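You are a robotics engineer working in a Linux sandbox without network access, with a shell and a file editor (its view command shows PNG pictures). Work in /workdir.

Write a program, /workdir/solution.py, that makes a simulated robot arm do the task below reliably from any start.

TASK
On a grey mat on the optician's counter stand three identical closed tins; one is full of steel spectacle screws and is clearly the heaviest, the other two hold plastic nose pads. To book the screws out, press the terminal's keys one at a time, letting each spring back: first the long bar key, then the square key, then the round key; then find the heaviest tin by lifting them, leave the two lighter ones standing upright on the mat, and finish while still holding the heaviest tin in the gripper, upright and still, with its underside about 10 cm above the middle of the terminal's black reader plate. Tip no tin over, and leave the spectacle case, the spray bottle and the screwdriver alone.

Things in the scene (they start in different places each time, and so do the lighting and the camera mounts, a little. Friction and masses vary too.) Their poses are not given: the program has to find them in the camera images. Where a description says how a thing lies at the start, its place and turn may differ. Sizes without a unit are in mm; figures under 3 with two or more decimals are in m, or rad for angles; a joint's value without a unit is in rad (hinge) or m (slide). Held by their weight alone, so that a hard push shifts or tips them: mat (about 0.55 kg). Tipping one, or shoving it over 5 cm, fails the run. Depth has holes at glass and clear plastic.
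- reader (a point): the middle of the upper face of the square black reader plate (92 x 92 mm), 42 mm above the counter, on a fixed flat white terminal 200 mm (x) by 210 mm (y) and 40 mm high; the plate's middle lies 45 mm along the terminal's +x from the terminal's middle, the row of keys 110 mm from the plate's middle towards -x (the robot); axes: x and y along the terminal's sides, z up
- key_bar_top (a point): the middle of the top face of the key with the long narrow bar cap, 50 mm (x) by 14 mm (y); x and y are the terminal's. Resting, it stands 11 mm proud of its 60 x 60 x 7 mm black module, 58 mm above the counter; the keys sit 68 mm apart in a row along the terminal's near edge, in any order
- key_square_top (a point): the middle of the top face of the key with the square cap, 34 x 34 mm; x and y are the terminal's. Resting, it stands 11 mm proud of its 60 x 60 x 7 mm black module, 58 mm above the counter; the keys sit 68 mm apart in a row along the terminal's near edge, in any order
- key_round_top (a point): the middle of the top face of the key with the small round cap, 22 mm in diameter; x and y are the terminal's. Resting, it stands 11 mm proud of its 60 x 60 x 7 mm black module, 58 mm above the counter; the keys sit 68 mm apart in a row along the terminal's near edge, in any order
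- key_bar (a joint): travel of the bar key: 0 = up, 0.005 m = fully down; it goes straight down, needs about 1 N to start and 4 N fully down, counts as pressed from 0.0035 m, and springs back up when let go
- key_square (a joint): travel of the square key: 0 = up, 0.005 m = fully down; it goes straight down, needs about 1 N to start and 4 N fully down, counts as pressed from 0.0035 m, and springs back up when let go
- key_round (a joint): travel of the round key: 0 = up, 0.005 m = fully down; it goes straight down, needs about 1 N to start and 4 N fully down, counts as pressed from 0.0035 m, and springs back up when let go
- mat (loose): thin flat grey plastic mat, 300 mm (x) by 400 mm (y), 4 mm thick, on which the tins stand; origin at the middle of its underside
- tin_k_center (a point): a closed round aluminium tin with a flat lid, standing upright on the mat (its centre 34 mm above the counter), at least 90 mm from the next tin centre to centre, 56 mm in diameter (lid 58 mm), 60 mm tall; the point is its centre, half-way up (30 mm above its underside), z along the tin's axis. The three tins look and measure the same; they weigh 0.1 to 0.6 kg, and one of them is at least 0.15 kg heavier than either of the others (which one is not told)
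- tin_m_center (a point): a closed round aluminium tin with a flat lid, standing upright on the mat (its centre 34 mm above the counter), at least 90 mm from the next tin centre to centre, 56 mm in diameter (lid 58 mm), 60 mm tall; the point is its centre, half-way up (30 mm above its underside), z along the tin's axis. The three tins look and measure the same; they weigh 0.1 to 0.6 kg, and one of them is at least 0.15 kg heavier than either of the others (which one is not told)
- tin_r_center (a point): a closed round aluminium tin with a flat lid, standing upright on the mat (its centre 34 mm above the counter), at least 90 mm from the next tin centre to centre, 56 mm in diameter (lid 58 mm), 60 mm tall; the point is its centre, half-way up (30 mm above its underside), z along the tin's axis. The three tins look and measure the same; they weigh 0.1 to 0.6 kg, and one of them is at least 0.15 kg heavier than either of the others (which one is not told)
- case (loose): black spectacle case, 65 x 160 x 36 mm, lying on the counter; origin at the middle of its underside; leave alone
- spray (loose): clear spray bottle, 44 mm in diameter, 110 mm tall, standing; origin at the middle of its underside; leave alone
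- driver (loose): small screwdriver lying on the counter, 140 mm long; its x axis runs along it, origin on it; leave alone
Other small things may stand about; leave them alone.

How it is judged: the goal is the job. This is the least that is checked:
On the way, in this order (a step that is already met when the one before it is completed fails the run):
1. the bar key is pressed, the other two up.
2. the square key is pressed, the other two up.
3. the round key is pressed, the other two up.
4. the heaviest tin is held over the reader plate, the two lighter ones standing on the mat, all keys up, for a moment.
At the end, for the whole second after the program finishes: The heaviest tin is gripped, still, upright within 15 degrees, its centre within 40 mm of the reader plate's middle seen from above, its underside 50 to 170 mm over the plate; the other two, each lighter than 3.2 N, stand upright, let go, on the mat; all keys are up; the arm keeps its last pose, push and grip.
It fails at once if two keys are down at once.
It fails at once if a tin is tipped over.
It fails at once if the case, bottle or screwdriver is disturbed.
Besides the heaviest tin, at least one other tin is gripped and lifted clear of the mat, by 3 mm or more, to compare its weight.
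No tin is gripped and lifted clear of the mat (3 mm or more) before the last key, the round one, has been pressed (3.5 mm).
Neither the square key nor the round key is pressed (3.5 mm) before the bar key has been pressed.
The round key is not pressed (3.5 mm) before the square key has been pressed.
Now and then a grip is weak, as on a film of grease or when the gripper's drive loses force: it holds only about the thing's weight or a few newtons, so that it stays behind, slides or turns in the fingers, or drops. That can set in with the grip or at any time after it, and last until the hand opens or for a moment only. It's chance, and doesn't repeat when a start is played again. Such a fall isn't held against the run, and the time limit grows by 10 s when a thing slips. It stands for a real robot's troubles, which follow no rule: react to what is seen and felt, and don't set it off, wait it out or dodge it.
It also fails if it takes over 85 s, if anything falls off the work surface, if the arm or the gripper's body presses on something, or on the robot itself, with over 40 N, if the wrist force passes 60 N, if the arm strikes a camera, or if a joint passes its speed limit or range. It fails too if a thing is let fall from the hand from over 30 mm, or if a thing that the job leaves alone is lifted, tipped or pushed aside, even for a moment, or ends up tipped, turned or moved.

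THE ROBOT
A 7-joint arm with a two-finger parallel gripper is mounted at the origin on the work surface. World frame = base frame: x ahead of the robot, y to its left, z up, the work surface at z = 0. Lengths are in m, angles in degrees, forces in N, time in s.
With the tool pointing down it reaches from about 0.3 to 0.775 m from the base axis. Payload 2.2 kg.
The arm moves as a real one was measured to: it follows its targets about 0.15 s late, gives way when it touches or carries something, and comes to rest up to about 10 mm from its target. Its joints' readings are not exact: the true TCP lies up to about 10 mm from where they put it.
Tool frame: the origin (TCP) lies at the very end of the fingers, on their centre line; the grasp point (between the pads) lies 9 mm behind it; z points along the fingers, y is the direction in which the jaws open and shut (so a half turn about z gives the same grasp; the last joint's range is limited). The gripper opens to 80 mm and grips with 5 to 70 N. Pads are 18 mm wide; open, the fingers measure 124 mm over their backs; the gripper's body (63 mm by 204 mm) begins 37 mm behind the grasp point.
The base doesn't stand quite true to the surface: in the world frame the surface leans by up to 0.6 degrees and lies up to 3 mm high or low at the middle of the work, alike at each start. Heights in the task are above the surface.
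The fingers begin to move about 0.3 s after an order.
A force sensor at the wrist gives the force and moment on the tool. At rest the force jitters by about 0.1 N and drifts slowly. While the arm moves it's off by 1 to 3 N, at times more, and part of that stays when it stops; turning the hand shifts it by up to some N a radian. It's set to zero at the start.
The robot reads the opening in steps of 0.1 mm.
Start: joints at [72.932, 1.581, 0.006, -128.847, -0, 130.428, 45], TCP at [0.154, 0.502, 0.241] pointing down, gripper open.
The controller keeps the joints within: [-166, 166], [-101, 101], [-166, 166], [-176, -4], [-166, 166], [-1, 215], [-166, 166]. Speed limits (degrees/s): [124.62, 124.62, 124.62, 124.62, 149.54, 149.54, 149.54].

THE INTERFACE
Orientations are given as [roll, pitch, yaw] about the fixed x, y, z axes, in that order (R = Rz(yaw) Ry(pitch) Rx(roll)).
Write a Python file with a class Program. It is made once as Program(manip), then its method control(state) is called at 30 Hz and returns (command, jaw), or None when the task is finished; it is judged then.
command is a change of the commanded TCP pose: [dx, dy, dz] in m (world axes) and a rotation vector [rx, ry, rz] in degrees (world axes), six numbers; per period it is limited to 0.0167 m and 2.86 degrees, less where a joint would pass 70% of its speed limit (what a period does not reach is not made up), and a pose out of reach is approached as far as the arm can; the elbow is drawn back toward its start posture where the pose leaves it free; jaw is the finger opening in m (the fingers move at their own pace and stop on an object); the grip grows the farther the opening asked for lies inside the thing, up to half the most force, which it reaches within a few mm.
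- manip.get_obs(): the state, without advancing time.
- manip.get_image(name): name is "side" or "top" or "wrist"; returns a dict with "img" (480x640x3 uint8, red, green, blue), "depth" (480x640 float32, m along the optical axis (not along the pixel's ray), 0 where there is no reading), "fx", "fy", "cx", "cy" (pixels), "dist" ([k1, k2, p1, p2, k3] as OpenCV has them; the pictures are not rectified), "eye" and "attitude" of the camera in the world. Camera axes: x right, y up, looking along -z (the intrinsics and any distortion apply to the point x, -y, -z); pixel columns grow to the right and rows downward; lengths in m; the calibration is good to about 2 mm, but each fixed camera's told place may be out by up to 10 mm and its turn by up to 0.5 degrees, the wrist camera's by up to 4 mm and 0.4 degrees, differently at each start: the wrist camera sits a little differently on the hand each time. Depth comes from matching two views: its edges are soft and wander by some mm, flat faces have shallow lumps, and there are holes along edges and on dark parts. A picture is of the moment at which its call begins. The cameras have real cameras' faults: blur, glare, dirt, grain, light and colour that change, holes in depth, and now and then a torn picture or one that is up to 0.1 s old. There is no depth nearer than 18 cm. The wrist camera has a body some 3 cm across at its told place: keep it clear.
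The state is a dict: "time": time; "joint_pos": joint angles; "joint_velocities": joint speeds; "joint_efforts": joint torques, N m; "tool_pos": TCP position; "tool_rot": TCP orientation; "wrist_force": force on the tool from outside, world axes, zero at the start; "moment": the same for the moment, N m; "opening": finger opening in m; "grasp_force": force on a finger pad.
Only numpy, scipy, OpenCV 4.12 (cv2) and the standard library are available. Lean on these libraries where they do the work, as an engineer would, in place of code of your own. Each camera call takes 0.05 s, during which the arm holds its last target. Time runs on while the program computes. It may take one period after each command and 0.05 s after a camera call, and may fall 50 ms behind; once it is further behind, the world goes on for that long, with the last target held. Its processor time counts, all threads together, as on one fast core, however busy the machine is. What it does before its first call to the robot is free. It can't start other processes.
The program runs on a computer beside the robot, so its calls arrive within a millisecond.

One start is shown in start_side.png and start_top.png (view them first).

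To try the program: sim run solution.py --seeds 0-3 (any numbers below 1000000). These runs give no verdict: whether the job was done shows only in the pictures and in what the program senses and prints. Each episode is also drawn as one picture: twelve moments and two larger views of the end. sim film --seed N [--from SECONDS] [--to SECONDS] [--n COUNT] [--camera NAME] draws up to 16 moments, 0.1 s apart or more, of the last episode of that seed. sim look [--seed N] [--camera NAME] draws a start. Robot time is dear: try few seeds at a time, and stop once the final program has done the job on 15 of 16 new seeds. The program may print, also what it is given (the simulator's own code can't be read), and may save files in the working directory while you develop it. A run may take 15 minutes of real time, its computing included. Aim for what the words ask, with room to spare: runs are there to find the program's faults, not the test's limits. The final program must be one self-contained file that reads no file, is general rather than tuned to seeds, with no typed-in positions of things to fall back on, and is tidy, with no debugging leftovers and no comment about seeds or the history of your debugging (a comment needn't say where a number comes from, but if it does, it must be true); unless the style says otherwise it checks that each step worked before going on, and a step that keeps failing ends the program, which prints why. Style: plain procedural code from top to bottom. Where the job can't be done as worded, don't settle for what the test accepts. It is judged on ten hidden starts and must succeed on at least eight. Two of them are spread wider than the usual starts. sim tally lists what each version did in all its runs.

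View /workdir/start_side.png

View /workdir/start_top.png

```bash
cd /workdir; ls -la; sim --help; sim run --help; sim look --help; nproc; python3 -c "import matplotlib; print(1)"
```

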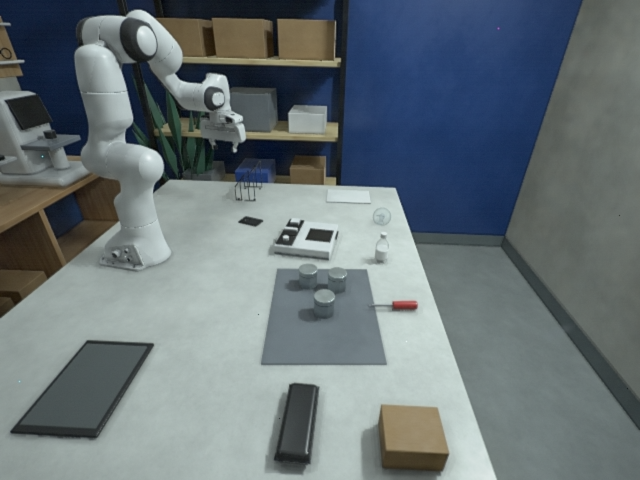

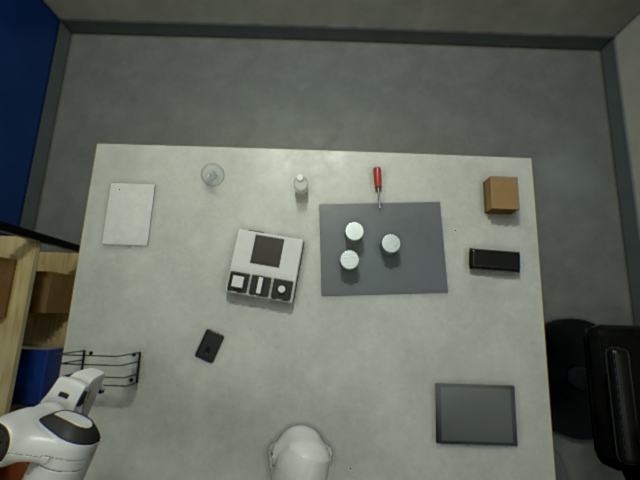

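```text
total 628
drwxr-xr-x  3 agent agent   4096 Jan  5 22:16 .
drwxr-xr-x 23 root  root    4096 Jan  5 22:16 ..
drwxr-xr-x  2 agent agent   4096 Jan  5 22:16 pics
-rw-r--r--  1 agent agent 334615 Jan  1  1970 start_side.png
-rw-r--r--  1 agent agent 294342 Jan  1  1970 start_top.png
usage: sim [-h] {run,look,film,tally} ...

positional arguments:
  {run,look,film,tally}

options:
  -h, --help            show this help message and exit
usage: sim run [-h] [--seeds SEEDS] [--film] program

positional arguments:
  program

options:
  -h, --help     show this help message and exit
  --seeds SEEDS
  --film
usage: sim look [-h] [--seed SEED] [--camera CAMERA]

options:
  -h, --help       show this help message and exit
  --seed SEED
  --camera CAMERA
4
Traceback (most recent call last):
  File "<string>", line 1, in <module>
    import matplotlib; print(1)
    ^^^^^^^^^^^^^^^^^
ModuleNotFoundError: No module named 'matplotlib'
```

```bash
cd /workdir; mkdir -p data; cat > probe.py <<'E'
import numpy as np, pickle, time, os
class Program:
    def __init__(s, m): s.m=m
    def control(s, st):
        d={n:s.m.get_image(n) for n in ("top","side","wrist")}
        d['st']=st
        k=int(abs(d['top']['eye'][0])*1e7)%100000
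        pickle.dump(d,open(f'/workdir/data/s_{k}.pkl','wb'))
        print(k, st)
        for n in ("top","side","wrist"): print(n,{a:b for a,b in d[n].items() if a not in('img','depth')})
        return None
E
sim run probe.py --seeds 0-7; ls data pics; sim tally
```

```text
seed 0: ran (1.45 s)
  peaks (forces smoothed over 0.04 s; joint_speed as a share of its limit): {'wrist_N': 0.05, 'joint_speed': 0.0}
  printed:
    65401 {'time': 0.0, 'joint_pos': array([ 7.29315863e+01,  1.51878759e+00,  5.84852257e-03, -1.29016178e+02,
           -5.31975952e-06,  1.30419064e+02,  4.50004791e+01]), 'joint_velocities': array([-0.15937363, -0.09545063, -0.13005396, -0.04689551,  0.06444305,
            0.25092322,  0.02368239]), 'joint_efforts': array([  0.1185584 , -29.52554391,   0.19500466,  21.30261304,
             0.46834676,   2.40581641,   0.10106359]), 'tool_pos': array([0.15370984, 0.50080644, 0.24045936]), 'tool_rot': array([-1.79999850e+02,  1.15901403e-01,  7.29368911e+01]), 'wrist_force': array([0., 0., 0.]), 'moment': array([-0.00256138, -0.0016568 , -0.00385272]), 'grasp_force': 0.0, 'opening': 0.080456}
    top {'fx': 390.05, 'fy': 389.66, 'cx': 321.43, 'cy': 240.47, 'dist': array([-5.334e-02,  6.130e-02,  9.000e-05,  2.300e-04, -2.032e-02]), 'eye': array([ 0.38654016, -0.04675684,  1.21771661]), 'attitude': array([ 1.15328997e+01,  8.96759213e-02, -9.05803545e+01])}
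    side {'fx': 350.31333333333333, 'fy': 350.31333333333333, 'cx': 325.24666666666667, 'cy': 249.57333333333335, 'dist': array([0., 0., 0., 0., 0.]), 'eye': array([ 0.65359018, -1.03241598,  0.63112607]), 'attitude': array([60.20783034, -0.68730842,  2.33543723])}
    wrist {'fx': 435.48, 'fy': 434.28, 'cx': 311.16, 'cy': 242.22, 'dist': array([-0.05149,  0.05464, -0.00058,  0.00043, -0.01781]), 'eye': array([0.15590501, 0.56883258, 0.3332263 ]), 'attitude': array([-18.11342764,  -0.05891817, -17.04633479])}
seed 1: ran (1.45 s)
  peaks (forces smoothed over 0.04 s; joint_speed as a share of its limit): {'wrist_N': 0.05, 'joint_speed': 0.0}
  printed:
    30848 {'time': 0.0, 'joint_pos': array([ 7.29318242e+01,  1.51900555e+00,  5.51684359e-03, -1.29016415e+02,
            6.18650858e-05,  1.30419693e+02,  4.50000090e+01]), 'joint_velocities': array([-0.13659394, -0.03759837,  0.16715136,  0.08786803,  0.08399729,
            0.13267883,  0.06831196]), 'joint_efforts': array([  0.1235377 , -29.48849316,   0.21281631,  21.34671783,
             0.50135111,   2.4200465 ,   0.10048347]), 'tool_pos': array([0.15371067, 0.50080659, 0.24045654]), 'tool_rot': array([-1.79999807e+02,  1.15727021e-01,  7.29372239e+01]), 'wrist_force': array([0., 0., 0.]), 'moment': array([ 0.0038019 , -0.00869858,  0.00257356]), 'grasp_force': 0.0, 'opening': 0.080456}
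    top {'fx': 390.05, 'fy': 389.66, 'cx': 321.43, 'cy': 240.47, 'dist': array([-5.334e-02,  6.130e-02,  9.000e-05,  2.300e-04, -2.032e-02]), 'eye': array([ 0.36308487, -0.03504409,  1.23614136]), 'attitude': array([ 11.92858838,   0.78845279, -92.3485421 ])}
    side {'fx': 350.31333333333333, 'fy': 350.31333333333333, 'cx': 325.24666666666667, 'cy': 249.57333333333335, 'dist': array([0., 0., 0., 0., 0.]), 'eye': array([ 0.65281208, -1.01820816,  0.64713544]), 'attitude': array([59.23842409,  1.10307397,  1.24494096])}
    wrist {'fx': 435.48, 'fy': 434.28, 'cx': 311.16, 'cy': 242.22, 'dist': array([-0.05149,  0.05464, -0.00058,  0.00043, -0.01781]), 'eye': array([0.15590737, 0.56883149, 0.33322503]), 'attitude': array([-18.11342764,  -0.05891817, -17.04633479])}
seed 2: ran (1.45 s)
  peaks (forces smoothed over 0.04 s; joint_speed as a share of its limit): {'wrist_N': 0.05, 'joint_speed': 0.0}
  printed:
    77882 {'time': 0.0, 'joint_pos': array([ 7.29321443e+01,  1.51901369e+00,  5.66980803e-03, -1.29016200e+02,
           -1.96891302e-04,  1.30419884e+02,  4.50001675e+01]), 'joint_velocities': array([ 0.09351212,  0.02455521,  0.09231373, -0.16046264,  0.06476699,
            0.05319365,  0.02015849]), 'joint_efforts': array([  0.11788999, -29.52250155,   0.15744102,  21.3022089 ,
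             0.47849721,   2.40833099,   0.06098734]), 'tool_pos': array([0.15370766, 0.50080985, 0.24045838]), 'tool_rot': array([-1.80000000e+02,  1.15329796e-01,  7.29377062e+01]), 'wrist_force': array([0., 0., 0.]), 'moment': array([ 0.0009575 ,  0.00499532, -0.00272064]), 'grasp_force': 0.0, 'opening': 0.080456}
    top {'fx': 390.05, 'fy': 389.66, 'cx': 321.43, 'cy': 240.47, 'dist': array([-5.334e-02,  6.130e-02,  9.000e-05,  2.300e-04, -2.032e-02]), 'eye': array([ 0.37778825, -0.02051403,  1.24761996]), 'attitude': array([ 11.79094769,  -1.35437813, -89.36336636])}
    side {'fx': 350.31333333333333, 'fy': 350.31333333333333, 'cx': 325.24666666666667, 'cy': 249.57333333333335, 'dist': array([0., 0., 0., 0., 0.]), 'eye': array([ 0.65083223, -1.01273253,  0.67004732]), 'attitude': array([57.90892327, -1.1369959 ,  1.56928561])}
    wrist {'fx': 435.48, 'fy': 434.28, 'cx': 311.16, 'cy': 242.22, 'dist': array([-0.05149,  0.05464, -0.00058,  0.00043, -0.01781]), 'eye': array([0.15591513, 0.5688316 , 0.33322548]), 'attitude': array([-18.11342764,  -0.05891817, -17.04633479])}
seed 3: ran (1.45 s)
  peaks (forces smoothed over 0.04 s; joint_speed as a share of its limit): {'wrist_N': 0.05, 'joint_speed': 0.0}
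  printed:
    14171 {'time': 0.0, 'joint_pos': array([ 7.29319136e+01,  1.51897090e+00,  5.43226204e-03, -1.29016227e+02,
            3.81962811e-04,  1.30419568e+02,  4.50002425e+01]), 'joint_velocities': array([ 0.0121981 ,  0.05529987, -0.03178306, -0.1241926 , -0.01070443,
           -0.08034937, -0.00015617]), 'joint_efforts': array([  0.15550617, -29.50667959,   0.17678481,  21.2683722 ,
             0.47753396,   2.42983618,   0.10821613]), 'tool_pos': array([0.1537103 , 0.50080765, 0.24045809]), 'tool_rot': array([-1.79999566e+02,  1.15630158e-01,  7.29367878e+01]), 'wrist_force': array([0., 0., 0.]), 'moment': array([-0.00253033, -0.00351762, -0.00537905]), 'grasp_force': 0.0, 'opening': 0.080456}
    top {'fx': 390.05, 'fy': 389.66, 'cx': 321.43, 'cy': 240.47, 'dist': array([-5.334e-02,  6.130e-02,  9.000e-05,  2.300e-04, -2.032e-02]), 'eye': array([ 0.39141711, -0.03625789,  1.24550446]), 'attitude': array([ 10.06368214,   0.36495141, -88.6659067 ])}
    side {'fx': 350.31333333333333, 'fy': 350.31333333333333, 'cx': 325.24666666666667, 'cy': 249.57333333333335, 'dist': array([0., 0., 0., 0., 0.]), 'eye': array([ 0.63303163, -1.00473422,  0.63365886]), 'attitude': array([59.54879307, -0.91652101,  1.88186986])}
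    wrist {'fx': 435.48, 'fy': 434.28, 'cx': 311.16, 'cy': 242.22, 'dist': array([-0.05149,  0.05464, -0.00058,  0.00043, -0.01781]), 'eye': array([0.15590801, 0.56883163, 0.33322523]), 'attitude': array([-18.11342764,  -0.05891817, -17.04633479])}
seed 4: ran (1.45 s)
  peaks (forces smoothed over 0.04 s; joint_speed as a share of its limit): {'wrist_N': 0.05, 'joint_speed': 0.0}
  printed:
    64574 {'time': 0.0, 'joint_pos': array([ 7.29318802e+01,  1.51901557e+00,  5.60264810e-03, -1.29016037e+02,
            1.11476905e-04,  1.30419552e+02,  4.49997264e+01]), 'joint_velocities': array([-0.04863531, -0.10011147, -0.07255748, -0.01015633,  0.04904123,
           -0.01677052, -0.00056007]), 'joint_efforts': array([  0.1311863 , -29.5524869 ,   0.16324526,  21.30900358,
             0.46067911,   2.45710756,   0.05201179]), 'tool_pos': array([0.15370995, 0.50080903, 0.24045909]), 'tool_rot': array([-1.79999766e+02,  1.15500328e-01,  7.29376162e+01]), 'wrist_force': array([0., 0., 0.]), 'moment': array([ 0.00999114, -0.00717606,  0.01072935]), 'grasp_force': 0.0, 'opening': 0.080456}
    top {'fx': 390.05, 'fy': 389.66, 'cx': 321.43, 'cy': 240.47, 'dist': array([-5.334e-02,  6.130e-02,  9.000e-05,  2.300e-04, -2.032e-02]), 'eye': array([ 0.36645749, -0.04795027,  1.23544822]), 'attitude': array([ 1.21767509e+01,  8.20345261e-02, -8.49197560e+01])}
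    side {'fx': 350.31333333333333, 'fy': 350.31333333333333, 'cx': 325.24666666666667, 'cy': 249.57333333333335, 'dist': array([0., 0., 0., 0., 0.]), 'eye': array([ 0.66783378, -1.04789425,  0.66158358]), 'attitude': array([59.52305758, -0.28027706,  4.57422856])}
    wrist {'fx': 435.48, 'fy': 434.28, 'cx': 311.16, 'cy': 242.22, 'dist': array([-0.05149,  0.05464, -0.00058,  0.00043, -0.01781]), 'eye': array([0.1559058 , 0.56883135, 0.33322477]), 'attitude': array([-18.11342764,  -0.05891817, -17.04633479])}
seed 5: ran (1.45 s)
  peaks (forces smoothed over 0.04 s; joint_speed as a share of its limit): {'wrist_N': 0.05, 'joint_speed': 0.0}
  printed:
    69973 {'time': 0.0, 'joint_pos': array([ 7.29319315e+01,  1.51876338e+00,  5.54080643e-03, -1.29016590e+02,
            1.56657032e-04,  1.30419253e+02,  4.49996544e+01]), 'joint_velocities': array([-0.08000246, -0.1690214 ,  0.04632961, -0.04932391,  0.05796059,
           -0.18203794, -0.09087817]), 'joint_efforts': array([  0.14664007, -29.5614859 ,   0.19720287,  21.25131795,
             0.45399321,   2.3991295 ,   0.11618344]), 'tool_pos': array([0.1537086 , 0.50080457, 0.24045676]), 'tool_rot': array([-1.79999734e+02,  1.16100379e-01,  7.29376484e+01]), 'wrist_force': array([0., 0., 0.]), 'moment': array([-0.00084437,  0.0022601 ,  0.00362297]), 'grasp_force': 0.0, 'opening': 0.080456}
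    top {'fx': 390.05, 'fy': 389.66, 'cx': 321.43, 'cy': 240.47, 'dist': array([-5.334e-02,  6.130e-02,  9.000e-05,  2.300e-04, -2.032e-02]), 'eye': array([ 0.37699738, -0.02507541,  1.22543789]), 'attitude': array([ 11.33018483,  -0.73174354, -91.07284738])}
    side {'fx': 350.31333333333333, 'fy': 350.31333333333333, 'cx': 325.24666666666667, 'cy': 249.57333333333335, 'dist': array([0., 0., 0., 0., 0.]), 'eye': array([ 0.63290094, -1.02117013,  0.65321026]), 'attitude': array([60.25946532,  0.83939896,  1.12051897])}
    wrist {'fx': 435.48, 'fy': 434.28, 'cx': 311.16, 'cy': 242.22, 'dist': array([-0.05149,  0.05464, -0.00058,  0.00043, -0.01781]), 'eye': array([0.15591376, 0.56883217, 0.33322616]), 'attitude': array([-18.11342764,  -0.05891817, -17.04633479])}
seed 6: ran (1.45 s)
  peaks (forces smoothed over 0.04 s; joint_speed as a share of its limit): {'wrist_N': 0.05, 'joint_speed': 0.0}
  printed:
    20707 {'time': 0.0, 'joint_pos': array([ 7.29315650e+01,  1.51872432e+00,  5.53221605e-03, -1.29016329e+02,
           -2.75930480e-04,  1.30419843e+02,  4.50000659e+01]), 'joint_velocities': array([ 0.00667393, -0.11230645, -0.05075198,  0.00136618,  0.02100149,
           -0.02628787,  0.01419235]), 'joint_efforts': array([  0.16260714, -29.49041311,   0.19658586,  21.3092596 ,
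             0.43762143,   2.42732272,   0.07461536]), 'tool_pos': array([0.15371389, 0.50080731, 0.24045999]), 'tool_rot': array([1.79999937e+02, 1.15210532e-01, 7.29371423e+01]), 'wrist_force': array([0., 0., 0.]), 'moment': array([0.00439554, 0.00159959, 0.00203868]), 'grasp_force': 0.0, 'opening': 0.080456}
    top {'fx': 390.05, 'fy': 389.66, 'cx': 321.43, 'cy': 240.47, 'dist': array([-5.334e-02,  6.130e-02,  9.000e-05,  2.300e-04, -2.032e-02]), 'eye': array([ 0.40207076, -0.05004287,  1.23072313]), 'attitude': array([ 1.07233048e+01, -5.09077766e-02, -8.93176551e+01])}
    side {'fx': 350.31333333333333, 'fy': 350.31333333333333, 'cx': 325.24666666666667, 'cy': 249.57333333333335, 'dist': array([0., 0., 0., 0., 0.]), 'eye': array([ 0.65203447, -1.02666029,  0.64779985]), 'attitude': array([60.40011988, -2.11458235,  3.71403391])}
    wrist {'fx': 435.48, 'fy': 434.28, 'cx': 311.16, 'cy': 242.22, 'dist': array([-0.05149,  0.05464, -0.00058,  0.00043, -0.01781]), 'eye': array([0.15590714, 0.56883134, 0.33322482]), 'attitude': array([-18.11342764,  -0.05891817, -17.04633479])}
seed 7: ran (1.45 s)
  peaks (forces smoothed over 0.04 s; joint_speed as a share of its limit): {'wrist_N': 0.05, 'joint_speed': 0.0}
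  printed:
    12740 {'time': 0.0, 'joint_pos': array([ 7.29316521e+01,  1.51902368e+00,  5.48154109e-03, -1.29016681e+02,
            1.13394154e-04,  1.30419330e+02,  4.50000534e+01]), 'joint_velocities': array([ 0.00345622, -0.01726095,  0.12679599, -0.136173  ,  0.0466998 ,
            0.07537799, -0.05889536]), 'joint_efforts': array([  0.19458288, -29.54819276,   0.13496473,  21.34354618,
             0.45795493,   2.36598307,   0.10378674]), 'tool_pos': array([0.15371141, 0.5008029 , 0.24045381]), 'tool_rot': array([-1.79999769e+02,  1.16374992e-01,  7.29369388e+01]), 'wrist_force': array([0., 0., 0.]), 'moment': array([-0.00536552,  0.00359321,  0.00973423]), 'grasp_force': 0.0, 'opening': 0.080456}
    top {'fx': 390.05, 'fy': 389.66, 'cx': 321.43, 'cy': 240.47, 'dist': array([-5.334e-02,  6.130e-02,  9.000e-05,  2.300e-04, -2.032e-02]), 'eye': array([ 0.361274  , -0.04596841,  1.21989449]), 'attitude': array([ 12.55507313,  -0.26508719, -83.57098797])}
    side {'fx': 350.31333333333333, 'fy': 350.31333333333333, 'cx': 325.24666666666667, 'cy': 249.57333333333335, 'dist': array([0., 0., 0., 0., 0.]), 'eye': array([ 0.63476191, -1.03389279,  0.65317269]), 'attitude': array([59.25974031,  1.14486124,  1.43506743])}
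    wrist {'fx': 435.48, 'fy': 434.28, 'cx': 311.16, 'cy': 242.22, 'dist': array([-0.05149,  0.05464, -0.00058,  0.00043, -0.01781]), 'eye': array([0.15590672, 0.56882944, 0.33322237]), 'attitude': array([-18.11342764,  -0.05891817, -17.04633479])}
8 run
data:
s_12740.pkl
s_14171.pkl
s_20707.pkl
s_30848.pkl
s_64574.pkl
s_65401.pkl
s_69973.pkl
s_77882.pkl

pics:
version 1, probe.py: 8 runs, on seeds 0-7; peak wrist force 0 N, highest fall 0 mm, largest shift of a thing to be left alone 0 mm
The program as it stands hasn't run.
```

```bash
cd /workdir; cat > v.py <<'E'
import pickle,glob,cv2,numpy as np
from scipy.spatial.transform import Rotation as R
def ortho(im,z,x0,x1,y0,y1,res,src):
    xs=np.arange(x1,x0,-res); ys=np.arange(y1,y0,-res)
    X,Y=np.meshgrid(xs,ys,indexing='ij')
    P=np.stack([X,Y,np.full_like(X,z)],-1).reshape(-1,3)
    Rm=R.from_euler('xyz',im['attitude'],degrees=True).as_matrix()
    c=(P-im['eye'])@Rm*[1,-1,-1]
    K=np.array([[im['fx'],0,im['cx']],[0,im['fy'],im['cy']],[0,0,1]])
    uv=cv2.projectPoints(c,np.zeros(3),np.zeros(3),K,im['dist'])[0].reshape(*X.shape,2).astype('f4')
    return cv2.remap(src,uv[...,0],uv[...,1],cv2.INTER_LINEAR)
def cloud(im):
    K=np.array([[im['fx'],0,im['cx']],[0,im['fy'],im['cy']],[0,0,1]])
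    uv=np.stack(np.meshgrid(np.arange(640.),np.arange(480.)),-1).reshape(-1,1,2)
    n=cv2.undistortPoints(uv,K,im['dist']).reshape(480,640,2)
    Rm=R.from_euler('xyz',im['attitude'],degrees=True).as_matrix()
    d=np.dstack([n[...,0],-n[...,1],-np.ones((480,640))])@Rm.T
    return im['eye']+d*im['depth'][...,None]
def hcol(im):
    z=cloud(im)[...,2]
    h=cv2.applyColorMap(np.clip((z+.02)/.12*255,0,255).astype('u1'),cv2.COLORMAP_JET); h[im['depth']==0]=0
    return h
if __name__=='__main__':
    A=[];B=[]
    for k in [65401,30848,77882,14171,64574,69973,20707,12740]:
        im=pickle.load(open(f'data/s_{k}.pkl','rb'))['top']
        A.append(ortho(im,.05,.2,.9,-.55,.45,.002,im['img'][...,::-1].copy()))
        B.append(ortho(im,.05,.2,.9,-.55,.45,.002,hcol(im)))
    cv2.imwrite('a.png',np.vstack([np.hstack([A[i],B[i],A[i+1],B[i+1]]) for i in range(0,8,2)]))
E
python3 v.py
```

View /workdir/a.png

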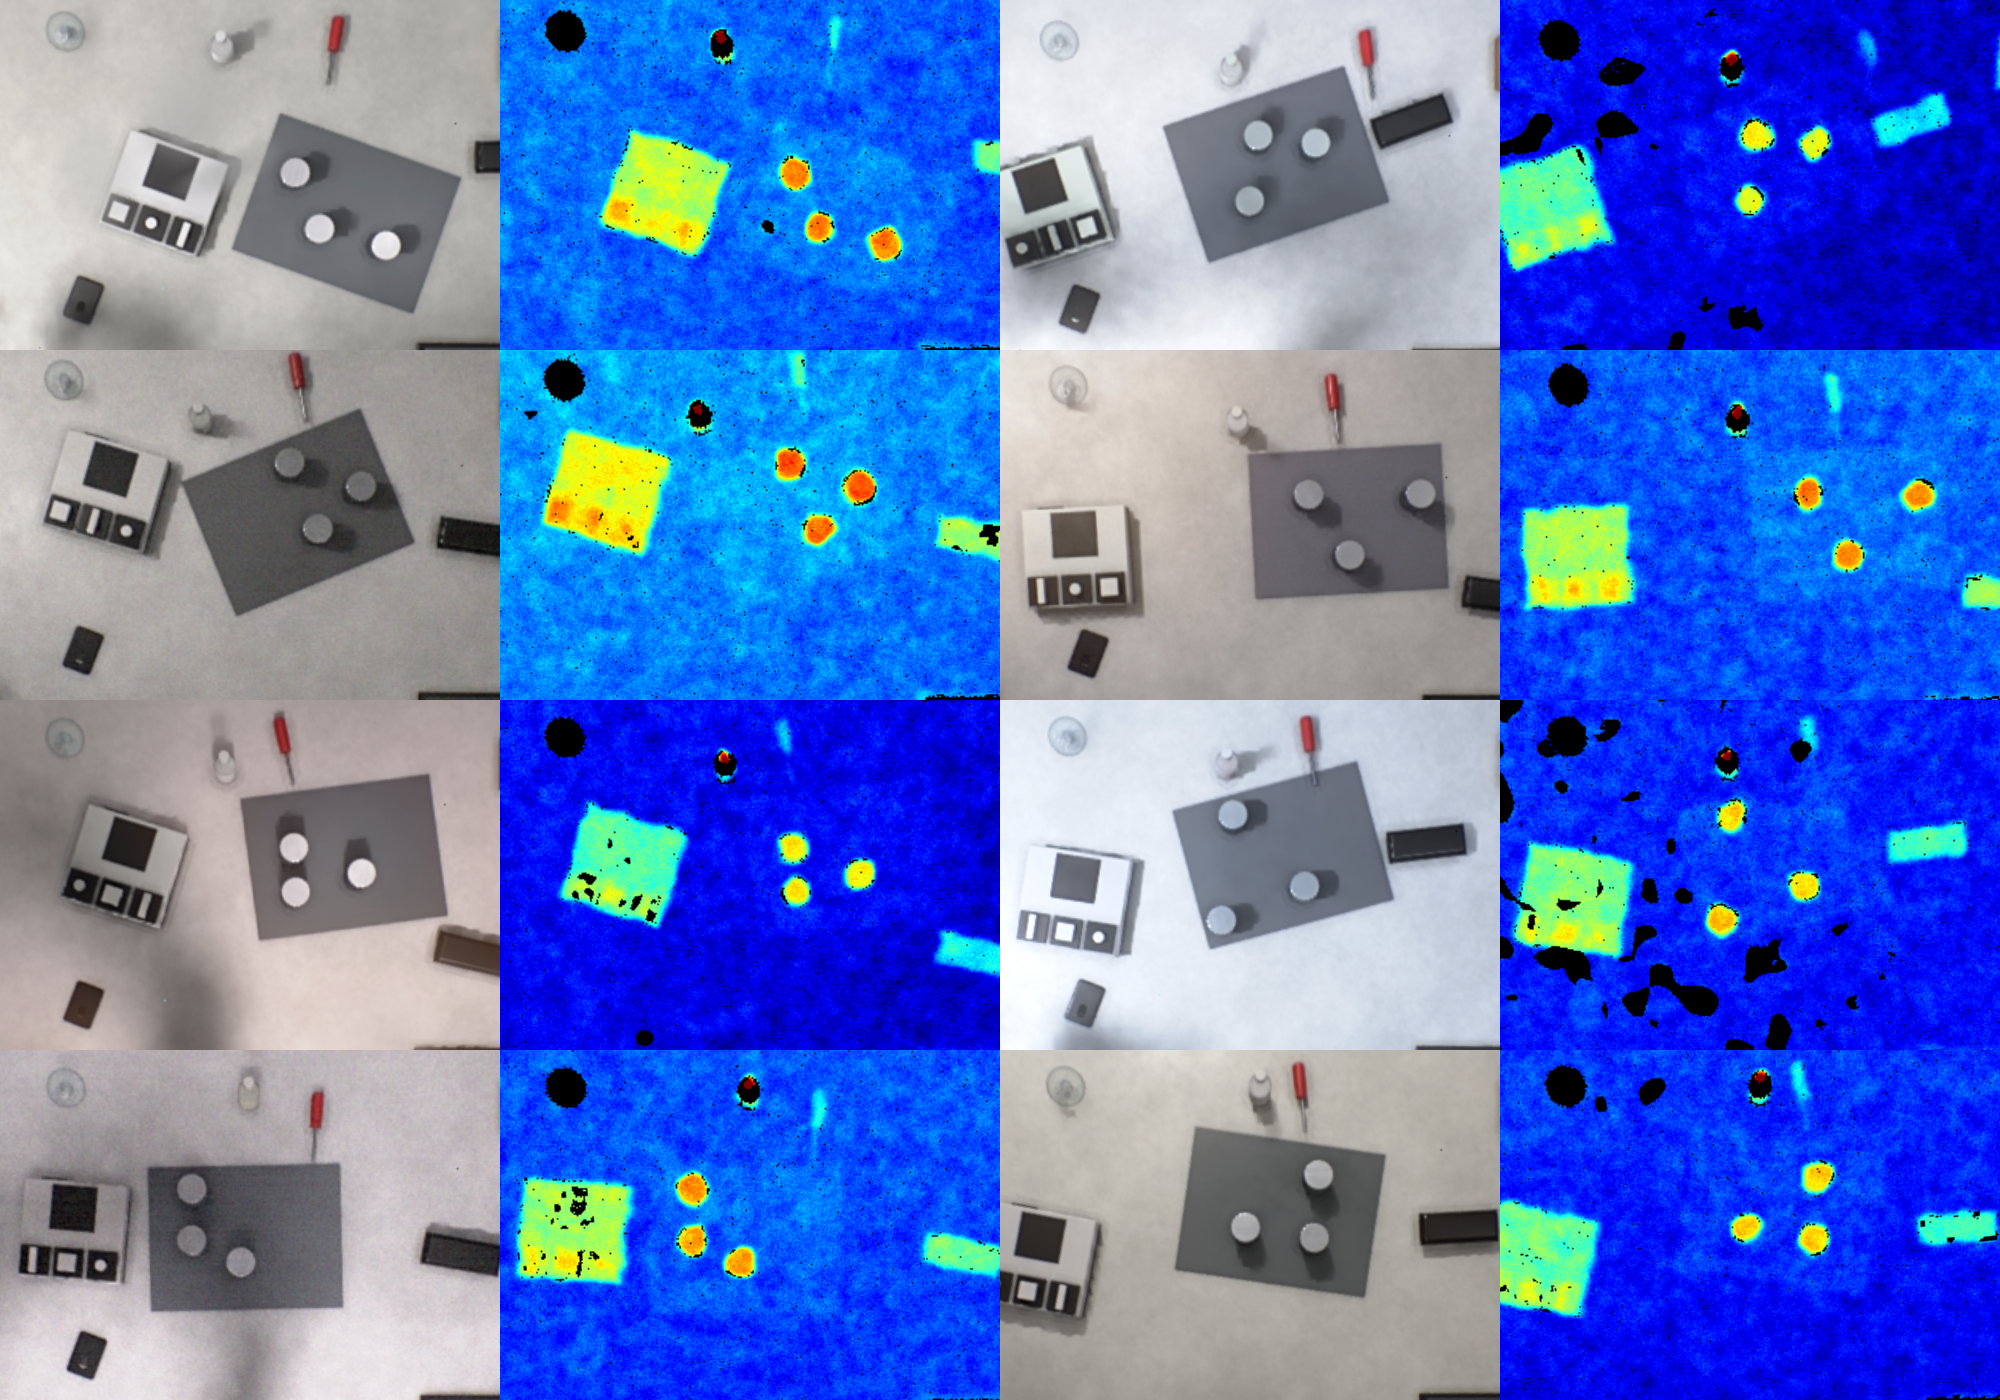

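```bash
cd /workdir; cat > probe2.py <<'E'
import numpy as np, pickle, cv2
from scipy.spatial.transform import Rotation as R
exec(open('/workdir/v.py').read().split("if __name__")[0])
class Program:
    def __init__(s, m): s.m=m; s.g=s.run(); s.log=[]; s.jaw=.08; s.ims=[]; s.tag=''
    def control(s, st):
        s.st=st
        c=next(s.g,None)
        if c is None:
            pickle.dump((s.log,s.ims),open(f'/workdir/data/p_{s.k}.pkl','wb')); return None
        s.log.append((st,c,s.jaw,s.tag)); return c,s.jaw
    def wait(s,t):
        for _ in range(int(t*30)): yield np.zeros(6)
    def go(s,p,yaw,T):
        d=np.r_[np.array(p)-s.st['tool_pos'],(R.from_euler('xyz',[180,0,yaw],degrees=True)*R.from_euler('xyz',s.st['tool_rot'],degrees=True).inv()).as_rotvec(degrees=True)]
        u=np.linspace(0,1,int(T*30)+1)
        for w in np.diff(u**3*(10-15*u+6*u*u)): yield d*w
        yield from s.wait(.7)
        print(s.tag,round(s.st['time'],1),'err',np.round((s.st['tool_pos']-p)*1e3,1),s.st['tool_rot'].round(1),s.st['wrist_force'].round(2))
    def pic(s): s.ims.append((s.m.get_image('wrist'),s.st))
    def run(s):
        im=s.m.get_image('top'); s.k=int(abs(im['eye'][0])*1e7)%100000
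        P=cloud(im); ok=(P[...,0]>.25)&(P[...,0]<.75)&(abs(P[...,1])<.5)&(im['depth']>0)
        h=P[...,2]-np.median(P[ok][:,2])
        n,l,stt,_=cv2.connectedComponentsWithStats((ok&(h>.03)&(h<.1)).astype('u1'))
        term=P[l==1+np.argmax(stt[1:,4])].mean(0)
        tins=[P[l==i].mean(0) for i in range(1,n) if 150<stt[i,4]<600 and np.median(h[l==i])>.05]
        s.jaw=0
        yield from s.go([term[0]-.05,term[1],.2],0,2.5); s.pic()
        yield from s.go([term[0]-.05,term[1],.15],0,1); s.pic()
        yield from s.go([term[0]-.06,term[1],.09],0,1); s.pic()
        yield from s.go([term[0]-.06,term[1],.2],0,1)
        s.jaw=.08
        t=tins[0]
        yield from s.go([t[0],t[1],.2],0,2.); s.pic()
        yield from s.go([t[0],t[1],.1],0,1.); s.pic()
        for z in (.1,.1,.12,.1,.12,.1):
            yield from s.go([t[0],t[1],z],0,.7)
E
sim run probe2.py --seeds 1-2
cat > v2.py <<'E'
from v import *
rows=[]
for f in sorted(glob.glob('data/p_*')):
    log,ims=pickle.load(open(f,'rb'))
    ims=[ims[i] for i in(0,2,3,4)]
    rows+=[np.hstack([i['img'][...,::-1] for i,_ in ims]),np.hstack([hcol(i) for i,_ in ims])]
cv2.imwrite('a.png',cv2.resize(np.vstack(rows),None,fx=.78,fy=.78))
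for st,c,j,t in log[-130::2]: print(round(st['time'],2),(c[:3]*1e3).round(1),(st['tool_pos']*1e3).round(1),st['wrist_force'].round(2),st['joint_efforts'].round(1))
E
python3 v2.py
```

View /workdir/a.png

```text
seed 1: ran (22.7 s)
  peaks (forces smoothed over 0.04 s; joint_speed as a share of its limit): {'wrist_N': 1.27, 'joint_speed': 0.31}
  printed:
     3.2 err [-4.1 -4.2  1.4] [179.4   0.    0.8] [-1.58  0.54 -0.21]
     5.0 err [ 0.4 -0.3 -0.6] [179.4   0.3   0. ] [-1.98 -0.11  0.23]
     6.8 err [1.6 1.5 0.5] [ 1.8e+02  2.0e-01 -1.0e-01] [-1.73  0.39  0.06]
     8.5 err [ 2.6  5.3 -1.8] [-177.9   -0.8   -0.4] [-1.43 -0.03  0.23]
     11.2 err [-2.6 -0.7  0.5] [178.7  -0.8  -1. ] [-1.6   0.22  0.16]
     12.9 err [-3.5  0.   1.2] [180.    1.9  -0.2] [-1.76  0.46  0.58]
     14.4 err [1.6 0.8 1.7] [-1.794e+02  3.000e-01 -1.000e-01] [-1.78  0.41 -0.18]
     15.8 err [ 0.6 -0.3 -0.7] [-179.9    0.     0.6] [-1.75 -0.06 -0.27]
     17.2 err [ 6.6 -0.6 -4.9] [179.9  -1.5   0.7] [-1.87  0.08  0.01]
     18.6 err [-4.1  0.5  4.5] [-1.8e+02 -1.0e-01 -0.0e+00] [-2.02  0.05  0.13]
     20.0 err [ 3.  -0.2 -5.6] [180.   -0.5   0. ] [-1.59  0.03 -0.22]
     21.4 err [-3.7  0.3  5.2] [-179.9    0.6   -0. ] [-1.74 -0.03  0.05]
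seed 2: ran (22.7 s)
  peaks (forces smoothed over 0.04 s; joint_speed as a share of its limit): {'wrist_N': 1.24, 'joint_speed': 0.22}
  printed:
     3.2 err [-2.1  0.3 -0.3] [-179.5   -1.     0.5] [-0.5  -0.78  0.11]
     5.0 err [-4.3 -1.2  1.6] [179.6   1.8  -0.2] [-0.19 -0.25  0.16]
     6.8 err [ 2.8  0.5 -0.3] [179.7   0.2  -0. ] [-0.24 -0.56 -0.11]
     8.5 err [ 5.1  3.  -1.8] [-1.79e+02 -1.70e+00  1.00e-01] [-0.3  -0.52  0.06]
     11.2 err [-4.2 -1.   1.3] [178.4  -0.4  -1. ] [-0.37 -0.44  0.25]
     12.9 err [-3.3  0.4  1.2] [-1.798e+02  1.800e+00 -1.000e-01] [-0.54 -0.9   0.05]
     14.4 err [1.7 0.5 1.1] [-179.5    0.3   -0.2] [-0.18 -0.49 -0.32]
     15.8 err [ 1.2  0.1 -1.3] [-1.798e+02 -0.000e+00  1.000e-01] [-0.73 -0.11  0.27]
     17.2 err [ 6.3 -1.1 -4.4] [179.8  -1.4   0.4] [-0.66 -0.7  -0.25]
     18.6 err [-4.3  0.9  4.7] [-179.9    0.     0.4] [-0.39 -0.29 -0.01]
     20.0 err [ 3.2 -0.5 -5.5] [179.9  -0.7   0.4] [-0.47 -0.42 -0.28]
     21.4 err [-3.3  0.5  4.9] [-179.8    0.5    0.2] [-0.56 -0.42 -0.02]
seed 1 drawn, picture: /workdir/pics/film_10_1.png
seed 2 drawn, picture: /workdir/pics/film_10_2.png
2 run
17.07 [0. 0. 0.] [ 673.7 -127.5  115.6] [-0.69 -0.52 -0.28] [ -1.3 -48.1   0.8  20.6  -0.3   2.1  -0.1]
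17.13 [0. 0. 0.] [ 673.7 -127.5  115.6] [-0.66 -0.72 -0.32] [ -1.3 -48.1   0.8  20.6  -0.3   2.   -0.1]
17.2 [-0.  0. -0.] [ 673.7 -127.5  115.6] [-0.66 -0.7  -0.25] [ -1.3 -48.1   0.8  20.7  -0.3   2.1  -0.1]
17.27 [-0.1  0.  -0.2] [ 673.7 -127.5  115.6] [-0.7  -0.72 -0.27] [ -1.3 -48.1   0.8  20.6  -0.4   2.1  -0.1]
17.33 [-0.3  0.  -0.6] [ 673.7 -127.5  115.6] [-0.77 -0.58 -0.29] [ -1.3 -48.    0.8  20.6  -0.4   2.1  -0.1]
17.4 [-0.4  0.1 -1. ] [ 673.6 -127.5  115.5] [-0.69 -0.6  -0.18] [ -1.3 -47.7   0.8  20.4  -0.3   2.   -0.1]
17.47 [-0.5  0.1 -1.3] [ 673.3 -127.5  115.2] [-0.6  -0.74 -0.78] [ -1.3 -47.2   0.8  20.2  -0.3   2.   -0.1]
17.53 [-0.6  0.1 -1.4] [ 672.5 -127.3  114.4] [-0.1  -0.14  0.29] [ -1.3 -46.7   0.8  20.1  -0.4   2.   -0.1]
17.6 [-0.5  0.1 -1.3] [ 671.2 -127.1  113. ] [ 0.35 -0.71  0.74] [ -1.3 -46.1   0.9  20.2  -0.3   1.9  -0. ]
17.67 [-0.4  0.1 -1. ] [ 669.4 -126.8  111.2] [-1.07 -0.41 -0.14] [ -1.3 -45.7   0.9  20.3  -0.4   2.   -0. ]
17.73 [-0.3  0.  -0.6] [ 667.4 -126.4  109.2] [-0.89 -0.86 -0.7 ] [ -1.3 -45.4   0.8  20.4  -0.4   2.    0. ]
17.8 [-0.1  0.  -0.2] [ 665.6 -126.1  107.3] [-0.99 -0.9   0.13] [ -1.3 -45.3   0.9  20.6  -0.3   2.1   0. ]
17.87 [-0.  0. -0.] [ 664.1 -125.8  105.9] [-0.87 -0.34  0.04] [ -1.2 -45.2   0.8  20.6  -0.4   2.1   0.1]
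17.93 [0. 0. 0.] [ 663.3 -125.6  105. ] [-0.82 -0.72 -0.31] [ -1.2 -45.3   0.9  20.6  -0.4   2.1   0.1]
18.0 [0. 0. 0.] [ 663.  -125.6  104.7] [-0.53 -0.5  -0.11] [ -1.3 -45.2   0.9  20.4  -0.4   2.1   0. ]
18.07 [0. 0. 0.] [ 663.  -125.5  104.7] [-0.31 -0.53  0.15] [ -1.3 -45.3   0.9  20.4  -0.4   2.1   0. ]
18.13 [0. 0. 0.] [ 663.  -125.5  104.7] [-0.37 -0.37  0.06] [ -1.3 -45.2   0.8  20.4  -0.3   2.1   0.1]
18.2 [0. 0. 0.] [ 663.  -125.5  104.7] [-0.45 -0.46  0.1 ] [ -1.3 -45.2   0.8  20.4  -0.4   2.    0.1]
18.27 [0. 0. 0.] [ 663.  -125.5  104.7] [-0.47 -0.33  0.07] [ -1.3 -45.2   0.9  20.4  -0.4   2.1   0.1]
18.33 [0. 0. 0.] [ 663.  -125.5  104.7] [-0.35 -0.32  0.1 ] [ -1.3 -45.2   0.8  20.4  -0.4   2.1   0.1]
18.4 [0. 0. 0.] [ 663.  -125.5  104.7] [-0.29 -0.31  0.11] [ -1.3 -45.2   0.8  20.4  -0.4   2.1   0. ]
18.47 [0. 0. 0.] [ 663.  -125.5  104.7] [-0.39 -0.27  0.35] [ -1.3 -45.2   0.8  20.4  -0.3   2.1   0.1]
18.53 [0. 0. 0.] [ 663.  -125.5  104.7] [-0.39 -0.35 -0.02] [ -1.3 -45.2   0.9  20.4  -0.4   2.1   0.1]
18.6 [ 0. -0.  0.] [ 663.  -125.5  104.7] [-0.39 -0.29 -0.01] [ -1.3 -45.2   0.9  20.4  -0.4   2.1   0.1]
18.67 [ 0.1 -0.   0.2] [ 663.  -125.5  104.7] [-0.35 -0.24  0.16] [ -1.3 -45.2   0.9  20.4  -0.4   2.    0.1]
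18.73 [ 0.2 -0.   0.6] [ 663.  -125.5  104.7] [-0.32 -0.29  0.11] [ -1.3 -45.3   0.8  20.5  -0.4   2.    0.1]
18.8 [ 0.3 -0.1  1. ] [ 663.  -125.5  104.7] [-0.36 -0.31  0.19] [ -1.3 -45.6   0.9  20.7  -0.4   2.1   0.1]
18.87 [ 0.4 -0.1  1.3] [ 663.  -125.5  104.7] [-0.33 -0.25  0.19] [ -1.3 -46.5   0.8  21.4  -0.4   2.2   0.1]
18.93 [ 0.4 -0.1  1.4] [ 663.1 -125.5  104.7] [-0.46 -0.24 -0.01] [ -1.3 -47.5   0.9  22.   -0.3   2.2   0.1]
19.0 [ 0.4 -0.1  1.3] [ 663.7 -125.7  105.4] [-0.56  0.02 -0.95] [ -1.3 -48.3   0.9  22.3  -0.4   2.1   0.1]
19.07 [ 0.3 -0.1  1. ] [ 665.2 -125.9  106.9] [-1.44 -0.65 -0.73] [ -1.3 -48.5   0.8  22.1  -0.4   1.8   0.2]
19.13 [ 0.2 -0.   0.6] [ 667.2 -126.3  108.9] [ 0.01 -1.04 -0.16] [ -1.3 -48.6   0.8  21.8  -0.3   1.5   0.2]
19.2 [ 0.1 -0.   0.2] [ 669.  -126.5  110.9] [-0.86 -0.8  -0.02] [ -1.3 -48.6   0.7  21.7  -0.3   1.6   0.2]
19.27 [ 0. -0.  0.] [ 670.  -126.7  112.6] [-0.41 -0.99  0.23] [ -1.3 -48.4   0.7  21.6  -0.3   1.5   0.2]
19.33 [0. 0. 0.] [ 670.6 -126.8  113.9] [-0.38 -0.51  0.09] [ -1.3 -48.1   0.7  21.5  -0.3   1.5   0.3]
19.4 [0. 0. 0.] [ 670.8 -126.9  114.5] [-0.35 -0.52 -0.  ] [ -1.3 -48.1   0.7  21.6  -0.3   1.6   0.3]
19.47 [0. 0. 0.] [ 670.7 -126.9  114.5] [-0.22 -0.46 -0.1 ] [ -1.3 -48.3   0.8  21.7  -0.3   1.6   0.3]
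19.53 [0. 0. 0.] [ 670.6 -126.9  114.5] [-0.33 -0.48 -0.25] [ -1.2 -48.3   0.8  21.7  -0.3   1.6   0.3]
19.6 [0. 0. 0.] [ 670.5 -126.9  114.5] [-0.54 -0.43 -0.19] [ -1.3 -48.2   0.8  21.7  -0.3   1.5   0.3]
19.67 [0. 0. 0.] [ 670.5 -126.9  114.5] [-0.49 -0.52 -0.16] [ -1.3 -48.3   0.8  21.8  -0.3   1.6   0.2]
19.73 [0. 0. 0.] [ 670.5 -126.9  114.5] [-0.53 -0.53 -0.2 ] [ -1.3 -48.3   0.8  21.8  -0.3   1.6   0.2]
19.8 [0. 0. 0.] [ 670.5 -126.9  114.5] [-0.56 -0.43 -0.14] [ -1.3 -48.3   0.8  21.7  -0.3   1.6   0.2]
19.87 [0. 0. 0.] [ 670.5 -126.9  114.5] [-0.59 -0.32 -0.2 ] [ -1.3 -48.3   0.8  21.7  -0.4   1.6   0.2]
19.93 [0. 0. 0.] [ 670.5 -126.9  114.5] [-0.51 -0.52 -0.29] [ -1.3 -48.4   0.8  21.8  -0.4   1.6   0.3]
20.0 [-0.  0. -0.] [ 670.5 -126.9  114.5] [-0.47 -0.42 -0.28] [ -1.3 -48.3   0.8  21.8  -0.3   1.6   0.2]
20.07 [-0.1  0.  -0.2] [ 670.5 -126.9  114.5] [-0.45 -0.39 -0.15] [ -1.3 -48.3   0.8  21.8  -0.3   1.6   0.2]
20.13 [-0.1  0.  -0.6] [ 670.5 -126.9  114.5] [-0.54 -0.37 -0.29] [ -1.3 -48.2   0.9  21.7  -0.4   1.6   0.3]
20.2 [-0.2  0.  -0.9] [ 670.5 -126.9  114.4] [-0.52 -0.28 -0.29] [ -1.3 -47.9   0.8  21.5  -0.4   1.6   0.2]
20.27 [-0.3  0.  -1.2] [ 670.3 -126.9  114.4] [-0.51 -0.18 -0.43] [ -1.4 -47.2   0.8  21.2  -0.4   1.5   0.4]
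20.33 [-0.3  0.  -1.3] [ 670.  -126.8  114.2] [-0.4  -0.76 -0.12] [ -1.3 -46.2   0.8  20.5  -0.3   1.5   0.4]
20.4 [-0.3  0.  -1.2] [ 669.4 -126.8  113.9] [ 0.01 -0.42 -0.1 ] [ -1.3 -45.2   0.8  20.1  -0.3   1.5   0.4]
20.47 [-0.2  0.  -0.9] [ 668.5 -126.6  113. ] [-0.44 -0.17  0.51] [ -1.3 -44.5   0.8  20.1  -0.3   1.5   0.3]
20.53 [-0.1  0.  -0.6] [ 667.1 -126.4  111.4] [-0.36 -0.52 -0.6 ] [ -1.2 -44.4   0.8  20.3  -0.3   1.6   0.5]
20.6 [-0.1  0.  -0.2] [ 665.8 -126.1  109.3] [-0.29  0.21 -0.11] [ -1.3 -44.9   0.8  20.4  -0.3   1.8   0.4]
20.67 [-0.  0. -0.] [ 664.8 -126.   107.4] [-0.12  0.06  0.01] [ -1.3 -45.4   0.8  20.7  -0.3   1.9   0.3]
20.73 [0. 0. 0.] [ 664.3 -125.9  105.8] [-0.67 -0.29 -0.28] [ -1.3 -45.8   0.8  20.9  -0.3   2.    0.4]
20.8 [0. 0. 0.] [ 664.  -125.9  105.1] [-0.67 -0.39 -0.22] [ -1.2 -45.9   0.8  20.9  -0.3   2.    0.4]
20.87 [0. 0. 0.] [ 664.  -125.9  104.9] [-0.59 -0.89  0.1 ] [ -1.3 -45.7   0.8  20.9  -0.4   1.9   0.3]
20.93 [0. 0. 0.] [ 664.  -125.9  104.9] [-0.51 -0.48 -0.09] [ -1.3 -45.7   0.8  20.8  -0.4   1.9   0.4]
21.0 [0. 0. 0.] [ 664.  -125.9  104.9] [-0.57 -0.42 -0.05] [ -1.3 -45.7   0.8  20.8  -0.3   1.9   0.3]
21.07 [0. 0. 0.] [ 664.  -125.9  104.9] [-0.55 -0.3   0.13] [ -1.2 -45.7   0.9  20.8  -0.3   1.9   0.3]
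21.13 [0. 0. 0.] [ 664.  -125.9  104.9] [-0.59 -0.48  0.03] [ -1.3 -45.7   0.8  20.8  -0.4   2.    0.4]
21.2 [0. 0. 0.] [ 664.  -125.9  104.9] [-0.77 -0.39 -0.12] [ -1.2 -45.6   0.8  20.8  -0.4   1.9   0.4]
21.27 [0. 0. 0.] [ 664.  -125.9  104.9] [-0.69 -0.4  -0.16] [ -1.2 -45.7   0.8  20.8  -0.4   1.9   0.3]
21.33 [0. 0. 0.] [ 664.  -125.9  104.9] [-0.64 -0.27  0.1 ] [ -1.3 -45.7   0.8  20.8  -0.4   2.    0.4]
```

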